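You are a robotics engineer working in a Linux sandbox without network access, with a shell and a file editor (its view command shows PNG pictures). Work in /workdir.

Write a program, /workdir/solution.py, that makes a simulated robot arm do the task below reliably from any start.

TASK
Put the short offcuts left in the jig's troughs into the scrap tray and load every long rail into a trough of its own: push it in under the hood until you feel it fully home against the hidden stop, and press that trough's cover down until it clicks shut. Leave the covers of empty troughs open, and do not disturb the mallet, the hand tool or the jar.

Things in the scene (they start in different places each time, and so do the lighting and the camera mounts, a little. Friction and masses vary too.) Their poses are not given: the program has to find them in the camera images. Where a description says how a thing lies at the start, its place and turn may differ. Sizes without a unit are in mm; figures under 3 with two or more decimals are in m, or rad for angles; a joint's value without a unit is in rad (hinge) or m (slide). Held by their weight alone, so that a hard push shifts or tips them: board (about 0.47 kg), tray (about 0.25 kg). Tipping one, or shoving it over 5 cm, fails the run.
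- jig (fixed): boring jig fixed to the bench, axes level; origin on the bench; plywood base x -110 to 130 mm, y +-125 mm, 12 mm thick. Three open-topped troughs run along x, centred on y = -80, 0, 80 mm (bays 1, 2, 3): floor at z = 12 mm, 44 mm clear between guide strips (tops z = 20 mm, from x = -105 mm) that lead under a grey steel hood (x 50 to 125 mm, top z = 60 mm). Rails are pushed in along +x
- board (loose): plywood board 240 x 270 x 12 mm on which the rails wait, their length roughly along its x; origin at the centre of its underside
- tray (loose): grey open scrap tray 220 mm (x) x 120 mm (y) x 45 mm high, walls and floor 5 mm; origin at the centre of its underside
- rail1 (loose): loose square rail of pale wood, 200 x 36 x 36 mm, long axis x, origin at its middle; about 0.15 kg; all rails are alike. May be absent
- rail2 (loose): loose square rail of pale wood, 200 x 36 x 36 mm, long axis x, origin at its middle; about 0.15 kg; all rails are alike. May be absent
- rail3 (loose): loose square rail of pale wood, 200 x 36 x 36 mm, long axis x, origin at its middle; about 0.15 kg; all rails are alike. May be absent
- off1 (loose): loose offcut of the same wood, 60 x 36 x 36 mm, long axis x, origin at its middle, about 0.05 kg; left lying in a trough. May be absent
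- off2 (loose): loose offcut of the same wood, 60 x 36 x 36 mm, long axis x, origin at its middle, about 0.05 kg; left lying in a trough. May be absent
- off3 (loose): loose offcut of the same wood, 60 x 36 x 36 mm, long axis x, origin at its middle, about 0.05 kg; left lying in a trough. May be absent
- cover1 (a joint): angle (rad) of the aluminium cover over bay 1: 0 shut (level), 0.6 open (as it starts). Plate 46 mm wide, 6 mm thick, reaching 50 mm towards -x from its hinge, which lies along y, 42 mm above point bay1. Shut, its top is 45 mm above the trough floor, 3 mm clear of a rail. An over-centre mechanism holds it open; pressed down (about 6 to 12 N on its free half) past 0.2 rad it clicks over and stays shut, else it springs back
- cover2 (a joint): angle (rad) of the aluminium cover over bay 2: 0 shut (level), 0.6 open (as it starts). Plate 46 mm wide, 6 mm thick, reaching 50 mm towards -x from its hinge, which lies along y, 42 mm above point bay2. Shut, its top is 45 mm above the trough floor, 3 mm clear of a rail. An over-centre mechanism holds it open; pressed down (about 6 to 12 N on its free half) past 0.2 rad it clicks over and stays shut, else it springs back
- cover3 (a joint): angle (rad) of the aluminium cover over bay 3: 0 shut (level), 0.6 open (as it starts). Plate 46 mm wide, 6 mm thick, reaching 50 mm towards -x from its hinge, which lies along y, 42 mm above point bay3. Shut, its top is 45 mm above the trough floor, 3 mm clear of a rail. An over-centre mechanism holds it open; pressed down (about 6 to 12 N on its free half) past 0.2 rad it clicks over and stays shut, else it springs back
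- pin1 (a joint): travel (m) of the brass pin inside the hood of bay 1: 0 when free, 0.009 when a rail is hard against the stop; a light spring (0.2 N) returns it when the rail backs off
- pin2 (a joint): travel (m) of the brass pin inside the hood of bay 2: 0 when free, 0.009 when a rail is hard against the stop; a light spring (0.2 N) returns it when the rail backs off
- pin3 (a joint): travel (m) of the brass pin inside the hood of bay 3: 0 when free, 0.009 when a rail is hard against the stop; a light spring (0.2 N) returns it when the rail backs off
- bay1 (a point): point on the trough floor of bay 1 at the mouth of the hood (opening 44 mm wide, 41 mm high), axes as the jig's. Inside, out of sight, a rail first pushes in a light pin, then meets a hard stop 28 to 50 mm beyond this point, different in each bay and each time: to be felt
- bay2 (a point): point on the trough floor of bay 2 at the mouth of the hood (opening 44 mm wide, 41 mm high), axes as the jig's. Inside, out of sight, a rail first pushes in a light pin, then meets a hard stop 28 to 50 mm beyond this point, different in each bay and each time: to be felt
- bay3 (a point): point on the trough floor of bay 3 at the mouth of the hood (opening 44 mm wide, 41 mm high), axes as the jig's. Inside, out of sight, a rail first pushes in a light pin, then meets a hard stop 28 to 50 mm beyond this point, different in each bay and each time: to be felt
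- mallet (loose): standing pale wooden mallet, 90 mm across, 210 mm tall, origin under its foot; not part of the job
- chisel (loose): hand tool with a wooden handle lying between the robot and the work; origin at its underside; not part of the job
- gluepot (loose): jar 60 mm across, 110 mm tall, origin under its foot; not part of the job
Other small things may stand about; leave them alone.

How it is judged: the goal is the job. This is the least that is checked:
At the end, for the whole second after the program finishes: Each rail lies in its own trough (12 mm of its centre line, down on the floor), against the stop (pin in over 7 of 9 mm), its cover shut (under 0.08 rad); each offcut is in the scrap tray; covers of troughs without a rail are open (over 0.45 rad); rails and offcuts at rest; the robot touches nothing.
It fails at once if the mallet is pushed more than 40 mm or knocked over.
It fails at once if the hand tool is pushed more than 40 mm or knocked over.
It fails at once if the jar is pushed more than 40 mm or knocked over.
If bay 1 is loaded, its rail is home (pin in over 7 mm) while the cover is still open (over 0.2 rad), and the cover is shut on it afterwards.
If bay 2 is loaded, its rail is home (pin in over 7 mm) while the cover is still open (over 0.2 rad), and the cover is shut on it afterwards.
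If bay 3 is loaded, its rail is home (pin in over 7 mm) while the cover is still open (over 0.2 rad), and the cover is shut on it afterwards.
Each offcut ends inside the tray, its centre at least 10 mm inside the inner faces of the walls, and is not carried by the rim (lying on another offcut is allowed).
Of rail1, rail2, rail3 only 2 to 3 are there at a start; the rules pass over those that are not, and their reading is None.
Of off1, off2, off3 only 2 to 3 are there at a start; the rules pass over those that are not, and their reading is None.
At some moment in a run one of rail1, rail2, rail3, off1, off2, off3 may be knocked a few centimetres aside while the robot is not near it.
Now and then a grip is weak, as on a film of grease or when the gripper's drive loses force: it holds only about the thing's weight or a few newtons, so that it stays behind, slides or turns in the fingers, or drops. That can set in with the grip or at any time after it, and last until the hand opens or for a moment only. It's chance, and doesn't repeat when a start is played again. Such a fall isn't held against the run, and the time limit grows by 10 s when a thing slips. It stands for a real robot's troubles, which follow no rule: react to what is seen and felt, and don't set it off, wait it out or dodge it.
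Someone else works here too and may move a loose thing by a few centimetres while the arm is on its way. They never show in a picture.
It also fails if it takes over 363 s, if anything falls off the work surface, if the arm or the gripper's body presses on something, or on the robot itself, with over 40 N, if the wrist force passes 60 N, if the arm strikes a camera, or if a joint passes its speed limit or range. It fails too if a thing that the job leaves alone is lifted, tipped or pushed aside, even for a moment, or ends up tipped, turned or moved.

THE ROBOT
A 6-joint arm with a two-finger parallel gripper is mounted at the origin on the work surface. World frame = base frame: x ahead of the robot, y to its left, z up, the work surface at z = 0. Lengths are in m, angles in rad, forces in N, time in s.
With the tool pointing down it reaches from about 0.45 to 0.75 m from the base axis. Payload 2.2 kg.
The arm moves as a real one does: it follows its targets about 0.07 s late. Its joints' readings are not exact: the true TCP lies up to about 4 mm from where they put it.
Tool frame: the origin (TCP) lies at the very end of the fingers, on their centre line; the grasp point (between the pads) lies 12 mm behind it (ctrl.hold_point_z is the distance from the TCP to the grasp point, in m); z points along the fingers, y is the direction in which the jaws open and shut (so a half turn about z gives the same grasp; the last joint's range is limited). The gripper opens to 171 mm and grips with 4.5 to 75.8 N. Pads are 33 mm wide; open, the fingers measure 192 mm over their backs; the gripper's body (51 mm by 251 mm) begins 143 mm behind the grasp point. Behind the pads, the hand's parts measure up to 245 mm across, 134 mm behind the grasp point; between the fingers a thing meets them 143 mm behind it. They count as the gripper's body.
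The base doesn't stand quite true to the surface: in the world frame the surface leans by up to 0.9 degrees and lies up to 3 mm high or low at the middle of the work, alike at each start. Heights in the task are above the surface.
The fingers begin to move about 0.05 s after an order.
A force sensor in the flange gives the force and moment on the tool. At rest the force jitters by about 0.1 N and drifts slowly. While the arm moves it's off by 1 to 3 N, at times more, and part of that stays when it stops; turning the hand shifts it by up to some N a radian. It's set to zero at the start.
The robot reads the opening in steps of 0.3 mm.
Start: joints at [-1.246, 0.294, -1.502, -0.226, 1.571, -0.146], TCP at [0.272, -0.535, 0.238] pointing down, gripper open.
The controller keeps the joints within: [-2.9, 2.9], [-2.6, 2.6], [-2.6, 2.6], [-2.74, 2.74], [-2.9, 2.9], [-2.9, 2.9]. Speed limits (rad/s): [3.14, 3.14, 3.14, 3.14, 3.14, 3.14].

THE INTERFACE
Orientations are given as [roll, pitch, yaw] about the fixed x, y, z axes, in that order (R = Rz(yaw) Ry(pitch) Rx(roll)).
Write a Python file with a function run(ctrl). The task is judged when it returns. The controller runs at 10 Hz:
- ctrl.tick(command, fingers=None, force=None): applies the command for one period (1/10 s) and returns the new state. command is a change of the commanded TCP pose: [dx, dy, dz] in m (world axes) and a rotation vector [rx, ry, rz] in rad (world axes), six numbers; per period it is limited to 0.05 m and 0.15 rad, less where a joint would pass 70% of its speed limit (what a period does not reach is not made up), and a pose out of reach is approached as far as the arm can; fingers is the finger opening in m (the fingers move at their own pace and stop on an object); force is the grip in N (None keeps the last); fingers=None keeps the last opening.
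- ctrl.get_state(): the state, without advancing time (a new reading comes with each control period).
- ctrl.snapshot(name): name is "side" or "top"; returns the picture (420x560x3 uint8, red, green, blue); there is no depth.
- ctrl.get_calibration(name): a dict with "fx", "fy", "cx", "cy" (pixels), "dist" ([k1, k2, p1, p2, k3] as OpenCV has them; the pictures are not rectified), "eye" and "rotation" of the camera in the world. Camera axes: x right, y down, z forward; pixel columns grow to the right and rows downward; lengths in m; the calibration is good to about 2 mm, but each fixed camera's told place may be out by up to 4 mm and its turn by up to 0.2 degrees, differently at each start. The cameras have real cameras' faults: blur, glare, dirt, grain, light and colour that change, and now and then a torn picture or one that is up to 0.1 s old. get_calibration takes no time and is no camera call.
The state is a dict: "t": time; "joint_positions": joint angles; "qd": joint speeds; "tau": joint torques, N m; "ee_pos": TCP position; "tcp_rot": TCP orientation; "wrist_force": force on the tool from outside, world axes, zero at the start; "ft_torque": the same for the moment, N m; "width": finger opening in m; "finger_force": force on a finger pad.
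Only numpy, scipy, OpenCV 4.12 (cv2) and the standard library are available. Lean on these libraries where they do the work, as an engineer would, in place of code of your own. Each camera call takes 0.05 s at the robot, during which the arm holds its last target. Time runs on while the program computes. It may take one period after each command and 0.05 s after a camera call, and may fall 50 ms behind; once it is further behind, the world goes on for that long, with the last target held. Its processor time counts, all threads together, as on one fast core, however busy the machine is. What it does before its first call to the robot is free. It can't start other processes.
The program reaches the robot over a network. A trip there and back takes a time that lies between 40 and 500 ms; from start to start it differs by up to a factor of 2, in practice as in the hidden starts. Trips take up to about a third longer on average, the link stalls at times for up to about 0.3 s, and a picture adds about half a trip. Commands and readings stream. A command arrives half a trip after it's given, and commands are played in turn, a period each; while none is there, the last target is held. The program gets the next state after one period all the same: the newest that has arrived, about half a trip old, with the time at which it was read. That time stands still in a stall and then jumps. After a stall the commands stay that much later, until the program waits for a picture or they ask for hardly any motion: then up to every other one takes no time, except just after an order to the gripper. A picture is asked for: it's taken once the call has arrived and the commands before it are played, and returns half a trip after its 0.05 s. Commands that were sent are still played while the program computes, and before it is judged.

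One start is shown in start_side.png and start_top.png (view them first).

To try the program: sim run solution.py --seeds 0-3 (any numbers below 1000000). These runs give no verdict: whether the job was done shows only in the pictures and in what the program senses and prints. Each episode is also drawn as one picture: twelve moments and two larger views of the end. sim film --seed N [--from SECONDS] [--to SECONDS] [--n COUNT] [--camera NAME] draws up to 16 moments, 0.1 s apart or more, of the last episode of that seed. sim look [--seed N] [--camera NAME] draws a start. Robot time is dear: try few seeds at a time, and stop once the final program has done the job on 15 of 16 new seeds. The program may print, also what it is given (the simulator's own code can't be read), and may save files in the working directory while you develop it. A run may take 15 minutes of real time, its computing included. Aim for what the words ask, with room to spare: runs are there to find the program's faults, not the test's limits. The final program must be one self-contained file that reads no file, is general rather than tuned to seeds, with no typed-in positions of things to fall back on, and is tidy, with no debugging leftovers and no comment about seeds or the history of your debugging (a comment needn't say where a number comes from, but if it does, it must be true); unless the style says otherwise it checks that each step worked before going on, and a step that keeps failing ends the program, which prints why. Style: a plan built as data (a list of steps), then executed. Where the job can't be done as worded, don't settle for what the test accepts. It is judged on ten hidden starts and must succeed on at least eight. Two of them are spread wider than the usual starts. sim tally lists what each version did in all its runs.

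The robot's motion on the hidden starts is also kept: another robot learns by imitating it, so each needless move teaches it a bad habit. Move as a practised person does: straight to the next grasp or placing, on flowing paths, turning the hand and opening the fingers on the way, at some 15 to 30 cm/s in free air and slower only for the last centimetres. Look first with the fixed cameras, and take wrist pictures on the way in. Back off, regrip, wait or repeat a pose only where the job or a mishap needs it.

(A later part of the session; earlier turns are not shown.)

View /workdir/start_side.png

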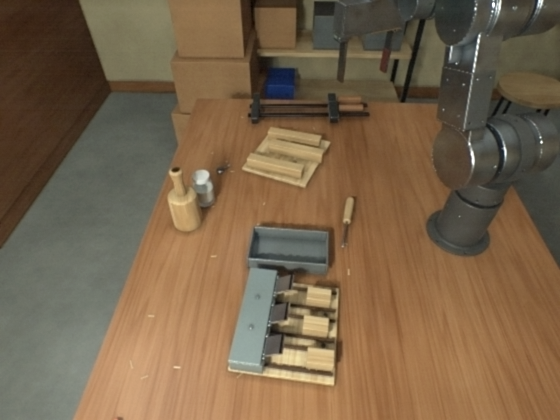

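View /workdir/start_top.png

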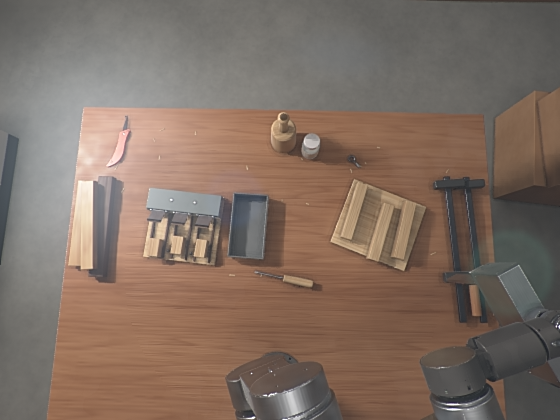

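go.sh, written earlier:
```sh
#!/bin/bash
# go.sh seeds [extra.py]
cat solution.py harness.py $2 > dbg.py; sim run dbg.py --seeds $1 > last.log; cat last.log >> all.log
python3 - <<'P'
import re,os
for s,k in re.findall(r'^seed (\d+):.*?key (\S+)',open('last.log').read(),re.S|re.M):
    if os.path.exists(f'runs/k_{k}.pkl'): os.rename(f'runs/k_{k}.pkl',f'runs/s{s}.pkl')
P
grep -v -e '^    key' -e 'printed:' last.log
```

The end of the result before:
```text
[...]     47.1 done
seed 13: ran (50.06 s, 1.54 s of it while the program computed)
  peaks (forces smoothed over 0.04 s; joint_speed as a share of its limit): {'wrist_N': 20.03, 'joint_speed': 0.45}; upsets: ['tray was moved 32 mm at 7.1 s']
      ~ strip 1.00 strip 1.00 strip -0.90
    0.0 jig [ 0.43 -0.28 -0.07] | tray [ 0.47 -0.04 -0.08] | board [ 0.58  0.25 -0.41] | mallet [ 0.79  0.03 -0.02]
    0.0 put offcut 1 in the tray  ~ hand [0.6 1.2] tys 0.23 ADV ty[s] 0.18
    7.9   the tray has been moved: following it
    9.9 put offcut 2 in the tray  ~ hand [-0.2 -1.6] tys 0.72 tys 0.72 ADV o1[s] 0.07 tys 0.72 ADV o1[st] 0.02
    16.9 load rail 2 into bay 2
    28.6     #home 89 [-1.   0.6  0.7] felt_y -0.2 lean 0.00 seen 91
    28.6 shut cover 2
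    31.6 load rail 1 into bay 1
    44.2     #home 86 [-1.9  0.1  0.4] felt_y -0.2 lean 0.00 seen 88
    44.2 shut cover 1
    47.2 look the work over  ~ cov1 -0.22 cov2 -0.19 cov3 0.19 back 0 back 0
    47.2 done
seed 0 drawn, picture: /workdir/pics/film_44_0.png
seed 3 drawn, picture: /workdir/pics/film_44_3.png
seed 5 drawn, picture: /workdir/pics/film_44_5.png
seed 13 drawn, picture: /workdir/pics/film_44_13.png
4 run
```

```bash
cd /workdir; sed -i "s/^grep -v -e '^    key' -e 'printed:' last.log/grep -v -e '^    key' -e 'printed:' -e 'shut cover .$' last.log | sed 's,(forces smoothed.*limit),,; s,of it while the program computed,cpu,'/" go.sh; ./go.sh 6-12,14
```

```text
seed 6: ran (90.88 s, 3.26 s cpu)
  peaks : {'wrist_N': 25.84, 'joint_speed': 0.37}; upsets: ['rail1 knocked at 21.1 s']
      ~ strip 0.89 strip 0.90 strip 0.89
    0.0 jig [ 0.54  0.24 -0.04] | tray [ 0.54 -0.03 -0.1 ] | board [ 0.5  -0.31 -0.34] | mallet [0.73 0.05 0.05]
    0.0 put offcut 2 in the tray  ~ hand [0.8 3.8]
    11.1 put offcut 1 in the tray  ~ hand [-0.3 -2.2] ADV o2[s] 0.15 ADV o2[st] 0.07
    16.9   offcut 2 is not where it was: planning anew  ~ cov1 0.28 cov2 0.31 cov3 0.33 r3s 0.84
    18.8     #moved offcut 2 [ 0.474 -0.021  0.023 -0.097  0.     0.   ] [ 0.473 -0.013  0.023 -0.089  0.     0.   ] ['0.51', '0.32']
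    18.8 put offcut 1 in the tray
    22.8 put offcut 3 in the tray  ~ tys 0.84 ADV o1[s] 0.11 ADV o1[st] 0.04
    31.1 load rail 3 into bay 1  ~ r3s 0.60 r1s 0.02 ADV r3[s] 0.01 r3s 0.60 ADV r1[s] 0.21 r1s 0.02 r3s 0.60 ADV r1[st] 0.11 r1s 0.02
    32.9   rail 1 is not where it was: planning anew  ~ bdt 0.79 bds 0.74 cov1 0.29 cov2 0.34 cov3 0.38 r1t -0.01 r1s 0.17 r3t 0.51 r3s 0.61
    34.6     #moved offcut 1 [ 0.54  -0.027  0.023 -0.097  0.     0.   ] [ 0.54  -0.022  0.023 -0.056  0.     0.   ] ['0.41', '0.32']
    34.6     #moved offcut 3 [ 0.607 -0.034  0.023 -0.097  0.     0.   ] [ 0.607 -0.029  0.023 -0.072  0.     0.   ] ['0.43', '0.29']
    34.6     #moved rail 1 [ 0.445 -0.384  0.03  -0.334  0.     0.   ] [ 0.459 -0.328  0.03  -0.314  0.     0.   ] ['0.31', '0.13']
    34.6     #moved rail 3 [ 0.506 -0.308  0.03  -0.279  0.     0.   ] [ 0.508 -0.303  0.03  -0.349  0.     0.   ] ['0.14', '0.14']
    34.6 load rail 2 into bay 1
    46.9     #home 99 [-0.2  0.9 -0.1] felt_y -2.6 lean 0.00 seen 90
    50.1 lay rail 1 in the clear
    56.0 load rail 1 into bay 2  ~ r3s 0.80 ADV r1[s] 0.06 r3s 0.80 r3t 0.72 ADV r1[st] 0.04 r3s 0.80
    57.0   rail 1 is not where it was: planning anew  ~ bds 0.76 cov1 -0.21 cov2 0.34 cov3 0.39 r3t 0.66 r3s 0.81
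    58.5     #moved rail 1 [ 0.45  -0.365  0.03  -0.337 -0.     0.   ] [ 0.451 -0.359  0.03  -0.312  0.     0.   ] ['0.23', '0.15']
    58.5 load rail 1 into bay 2  ~ r3s 0.80 r3s 0.80
    69.8     #home 95 [-0.  -0.4  1.1] felt_y -2.6 lean 0.00 seen 91
    72.9 load rail 3 into bay 3  ~ r3s 0.84
    85.0     #home 97 [ 0.6 -0.7  0.7] felt_y -2.6 lean 0.00 seen 93
    88.1 look the work over  ~ cov1 -0.09 cov2 -0.09 cov3 -0.12 back 0 back 0 back 0
    88.1 done
seed 7: ran (77.65 s, 2.26 s cpu)
  peaks : {'wrist_N': 23.8, 'joint_speed': 0.38}; upsets: ['rail3 knocked at 32.2 s']
      ~ strip 1.00 strip 0.92 strip 0.73
    0.0 jig [ 0.54 -0.27 -0.08] | tray [ 0.53  0.01 -0.05] | board [0.53 0.35 0.45] | mallet [ 0.78  0.06 -0.02]
    0.0 put offcut 1 in the tray  ~ hand [0.  0.2]
    6.1   it slipped out of the fingers: planning anew  ~ cov1 0.26 cov2 0.33 cov3 0.29 o1t 0.46
    7.2 put offcut 1 in the tray  ~ hand [0.  0.1]
    14.2 put offcut 2 in the tray  ~ hand [ 0.2 -0.8]
    21.0 put offcut 3 in the tray  ~ hand [-0.1 -1. ] ADV o1[s] 0.19
    27.7 load rail 1 into bay 3
    38.3     #home 94 [-0.9  1.3  1.4] felt_y 0.0 lean 0.00 seen 88
    41.1 load rail 2 into bay 2  ~ r3s -0.15 ADV r3[s] 0.34 r3s -0.15 ADV r3[st] 0.21 r3s -0.15
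    43.4   rail 3 is not where it was: planning anew  ~ tys 0.77 bdt 0.79 bds 0.83 cov1 0.29 cov2 0.29 cov3 -0.27 r3t 0.12 r3s -0.31
    45.4     #moved offcut 1 [ 0.468  0.008  0.023 -0.048  0.     0.   ] [ 0.463  0.011  0.023 -0.006  0.     0.   ] ['0.45', '0.30']
    45.4     #moved offcut 2 [ 0.535  0.004  0.023 -0.048  0.     0.   ] [ 0.531  0.007  0.023 -0.031  0.     0.   ] ['0.54', '0.36']
    45.4     #moved offcut 3 [ 0.602  0.001  0.023 -0.048  0.     0.   ] [ 0.598  0.003  0.023 -0.031  0.     0.   ] ['0.55', '0.28']
    45.4     #moved rail 3 [0.5   0.439 0.03  0.458 0.    0.   ] [0.45  0.413 0.03  0.493 0.    0.   ] ['0.20', '0.17']
    45.4 load rail 2 into bay 2
    57.4     #home 97 [0.9 1.2 2.4] felt_y 0.0 lean 0.00 seen 88
    60.1 load rail 3 into bay 1
    72.4     #home 84 [0.8 0.5 1.8] felt_y 0.0 lean 0.00 seen 86
    75.3 look the work over  ~ cov1 -0.30 cov2 -0.28 cov3 -0.27 back 0 back 0 back 0
    75.3 done
seed 8: ran (71.01 s, 1.66 s cpu)
  peaks : {'wrist_N': 24.29, 'joint_speed': 0.39}; upsets: ['tray was moved 16 mm at 9.9 s', 'off2 knocked at 16.6 s']
      ~ strip 1.00 strip 0.99 strip -1.50
    0.0 jig [0.5  0.37 0.09] | tray [ 0.61  0.1  -0.06] | board [ 0.52 -0.17  0.13] | mallet [ 0.8   0.02 -0.22]
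    0.0 put offcut 1 in the tray  ~ hand [1. 1.] tys 0.68 ADV ty[s] 0.23
    10.2   the tray has been moved: following it
    12.3 put offcut 2 in the tray  ~ hand [-0.2  0.4] tys 0.77 tys 0.77 ADV o1[s] 0.19 tys 0.77 ADV o1[st] 0.11
    18.4   offcut 1 is not where it was: planning anew  ~ cov1 0.35 cov2 0.47 cov3 0.51
    20.1     #moved offcut 1 [ 0.566  0.121  0.023 -0.061  0.     0.   ] [ 0.567  0.162  0.023 -0.103  0.     0.   ] ['0.40', '0.33']
    20.1 put offcut 2 in the tray  ~ tys 0.79 tys 0.79 tys 0.79
    23.9 load rail 3 into bay 1
    34.1     #home 83 [-1.3  0.8  1.5] felt_y 0.0 lean 0.00 seen 95
    37.2 load rail 2 into bay 2
    48.9     #home 87 [-1.6  1.3  1.6] felt_y 0.0 lean 0.00 seen 91
    51.9 load rail 1 into bay 3
    65.1     #home 95 [-0.6  0.1  1.9] felt_y 0.0 lean 0.00 seen 100
    68.2 look the work over  ~ cov1 -0.24 cov2 -0.23 cov3 -0.22 back 0 back 0 back 0
    68.2 done
seed 9: ran (69.48 s, 1.61 s cpu)
  peaks : {'wrist_N': 21.74, 'joint_speed': 0.42}; upsets: ['tray was moved 22 mm at 8.6 s', 'off3 knocked at 42.4 s']
      ~ strip 1.00 strip 0.94 strip -0.86
    0.0 jig [ 0.51 -0.24  0.09] | tray [ 0.45  0.03 -0.1 ] | board [0.61 0.27 0.44] | mallet [ 0.76  0.04 -0.11]
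    0.0 put offcut 1 in the tray  ~ hand [-2.9 -3.8] tys 0.18 ADV ty[s] 0.28
    9.1   the tray has been moved: following it
    10.9 put offcut 2 in the tray  ~ ADV o1[s] 0.13 ADV o1[st] 0.08
    15.9   offcut 1 is not where it was: planning anew  ~ cov1 0.12 cov2 0.17 cov3 0.19 r1t 0.85 r3t 0.81
    17.9     #moved offcut 1 [ 0.379  0.019  0.026 -0.088  0.1   -0.   ] [ 0.375  0.019  0.023 -0.055  0.     0.   ] ['0.42', '0.25']
    17.9 put offcut 2 in the tray
    21.9 load rail 3 into bay 3
    32.9     #home 94 [-0.6 -1.8  1.4] felt_y 1.5 lean 0.00 seen 93
    35.9 load rail 2 into bay 2
    47.5     #home 89 [-0.8  0.6  0.7] felt_y 1.5 lean 0.00 seen 90
    50.5 load rail 1 into bay 1
    63.4     #home 93 [0.1 1.8 2.1] felt_y 1.5 lean 0.00 seen 96
    66.5 look the work over  ~ cov1 -0.15 cov2 -0.18 cov3 -0.14 back 0 back 0 back 0
    66.5 done
seed 10: ran (80.23 s, 2.28 s cpu)
  peaks : {'wrist_N': 22.13, 'joint_speed': 0.37}; upsets: ['rail3 knocked at 17.3 s']
      ~ strip 0.97 strip 0.98 strip 0.98
    0.0 jig [ 0.5  0.3 -0.1] | tray [0.62 0.05 0.02] | board [ 0.5  -0.32  0.03] | mallet [ 0.81  0.03 -0.34]
    0.0 put offcut 2 in the tray  ~ hand [ 0.  -3.8]
    11.0 put offcut 1 in the tray  ~ ADV o2[s] 0.11 ADV o2[st] 0.02
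    18.7 put offcut 3 in the tray  ~ ADV o1[s] 0.09 ADV o2[s] 0.09 ADV o2[st] 0.07
    24.7   offcut 2 is not where it was: planning anew  ~ bds 0.76 cov1 0.38 cov2 0.42 cov3 0.45 r3s 0.74 cov1 0.37 cov2 0.41 cov3 0.44 r2t 0.58 r3s 0.75
    28.4     #moved rail 3 [ 0.491 -0.233  0.03   0.016  0.     0.   ] [ 0.539 -0.237  0.03  -0.064  0.     0.   ] ['0.08', '0.23']
    28.4 put offcut 3 in the tray
    32.5 load rail 3 into bay 1  ~ r1s 0.72 ADV r1[s] 0.02 r1s 0.72
    43.4     #home 91 [-0.3 -1.3  1.3] felt_y 0.1 lean 0.00 seen 94
    46.2 load rail 1 into bay 2  ~ r1s 0.84
    58.7     #home 96 [0.3 0.1 1.6] felt_y 0.1 lean 0.00 seen 90
    61.6 load rail 2 into bay 3
    74.9     #home 99 [-0.2  0.7  1.4] felt_y 0.1 lean 0.00 seen 93
    77.8 look the work over  ~ cov1 -0.15 cov2 -0.07 cov3 -0.12 back 0 back 0 back 0
    77.8 done
seed 11: ran (61.03 s, 1.18 s cpu)
  peaks : {'wrist_N': 21.62, 'joint_speed': 0.4}; upsets: ['off1 knocked at 29.7 s']
      ~ strip 1.00 strip 0.99
    0.0 jig [ 0.48  0.35 -0.14] | tray [0.49 0.11 0.03] | board [ 0.53 -0.14 -0.38] | mallet [ 0.76  0.02 -0.16]
    0.0 put offcut 1 in the tray  ~ hand [1.2 0. ]
    10.2 put offcut 2 in the tray  ~ hand [ 0.5 -0.2]
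    17.0 load rail 1 into bay 1
    26.8     #home 84 [-1.7  0.1  2.3] felt_y 0.0 lean 0.00 seen 86
    29.8 load rail 3 into bay 2
    41.0     #home 103 [-0.9 -0.8  1.4] felt_y 0.0 lean 0.00 seen 98
    43.9 load rail 2 into bay 3
    55.9     #home 86 [-0.1 -1.8  1.4] felt_y 0.0 lean 0.00 seen 84
    58.8 look the work over  ~ cov1 -0.08 cov2 -0.13 cov3 0.03 back 0 back 0 back 0
    58.8 done
seed 12: ran (78.13 s, 1.92 s cpu)
  peaks : {'wrist_N': 21.65, 'joint_speed': 0.44}; upsets: ['rail2 knocked at 16.1 s']
      ~ strip 1.00 strip 0.94 strip 1.00
    0.0 jig [ 0.43 -0.33 -0.09] | tray [ 0.47  0.04 -0.08] | board [0.5  0.36 0.15] | mallet [ 0.79  0.03 -0.23]
    0.0 put offcut 1 in the tray  ~ hand [-1.  -1.7]
    10.1 put offcut 3 in the tray
    17.9 put offcut 2 in the tray  ~ ADV o1[s] 0.19 ADV o1[st] 0.10 ADV o3[st] 0.02
    23.4   offcut 1 is not where it was: planning anew  ~ cov1 0.30 cov2 0.27 cov3 0.30 r2t 0.17 r2s -0.24
    25.1     #moved offcut 1 [ 0.401  0.04   0.024 -0.077  0.05   0.   ] [ 0.396  0.042  0.023 -0.077  0.     0.   ] ['0.49', '0.34']
    25.1     #moved rail 2 [0.493 0.373 0.03  0.285 0.    0.   ] [0.573 0.382 0.03  0.267 0.    0.   ] ['0.40', '0.36']
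    25.1 put offcut 2 in the tray
    28.9 load rail 3 into bay 3
    40.6     #home 84 [-1.4  0.3  1.1] felt_y -1.2 lean 0.00 seen 85
    43.6 load rail 2 into bay 2
    56.4     #home 95 [1.5 0.4 1. ] felt_y -1.2 lean 0.00 seen 91
    59.3 load rail 1 into bay 1
    72.6     #home 79 [-1.1  0.4  1.3] felt_y -1.2 lean 0.00 seen 82
    75.6 look the work over  ~ cov1 -0.33 cov2 -0.26 cov3 -0.21 back 0 back 0 back 0
    75.6 done
seed 14: ran (74.63 s, 1.34 s cpu)
  peaks : {'wrist_N': 19.66, 'joint_speed': 0.37}; upsets: ['off2 knocked at 50.7 s']
      ~ strip 1.00 strip 0.96 strip 0.99
    0.0 jig [ 0.45 -0.35  0.12] | tray [ 0.65 -0.11  0.03] | board [ 0.63  0.16 -0.39] | mallet [0.83 0.09 0.08]
    0.0 put offcut 1 in the tray  ~ hand [-1.2 -1. ]
    10.7 put offcut 3 in the tray
    18.4 put offcut 2 in the tray  ~ ADV o1[s] 0.07 ADV o3[s] -0.02 ADV o1[st] 0.04 ADV o3[st] -0.01
    26.8 load rail 3 into bay 3
    37.3     #home 81 [1.4 0.1 1.7] felt_y -1.5 lean 0.00 seen 82
    40.5 load rail 1 into bay 2
    52.6     #home 93 [-1.5 -0.4  1.1] felt_y -1.5 lean 0.00 seen 98
    55.6 load rail 2 into bay 1
    68.7     #home 88 [1.1 0.7 0.7] felt_y -1.5 lean 0.00 seen 95
    71.8 look the work over  ~ cov1 -0.15 cov2 -0.18 cov3 -0.13 back 0 back 0 back 0
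    71.8 done
seed 6 drawn, picture: /workdir/pics/film_52_6.png
seed 7 drawn, picture: /workdir/pics/film_52_7.png
seed 8 drawn, picture: /workdir/pics/film_52_8.png
seed 9 drawn, picture: /workdir/pics/film_52_9.png
seed 10 drawn, picture: /workdir/pics/film_52_10.png
seed 11 drawn, picture: /workdir/pics/film_52_11.png
seed 12 drawn, picture: /workdir/pics/film_52_12.png
seed 14 drawn, picture: /workdir/pics/film_52_14.png
8 run
```

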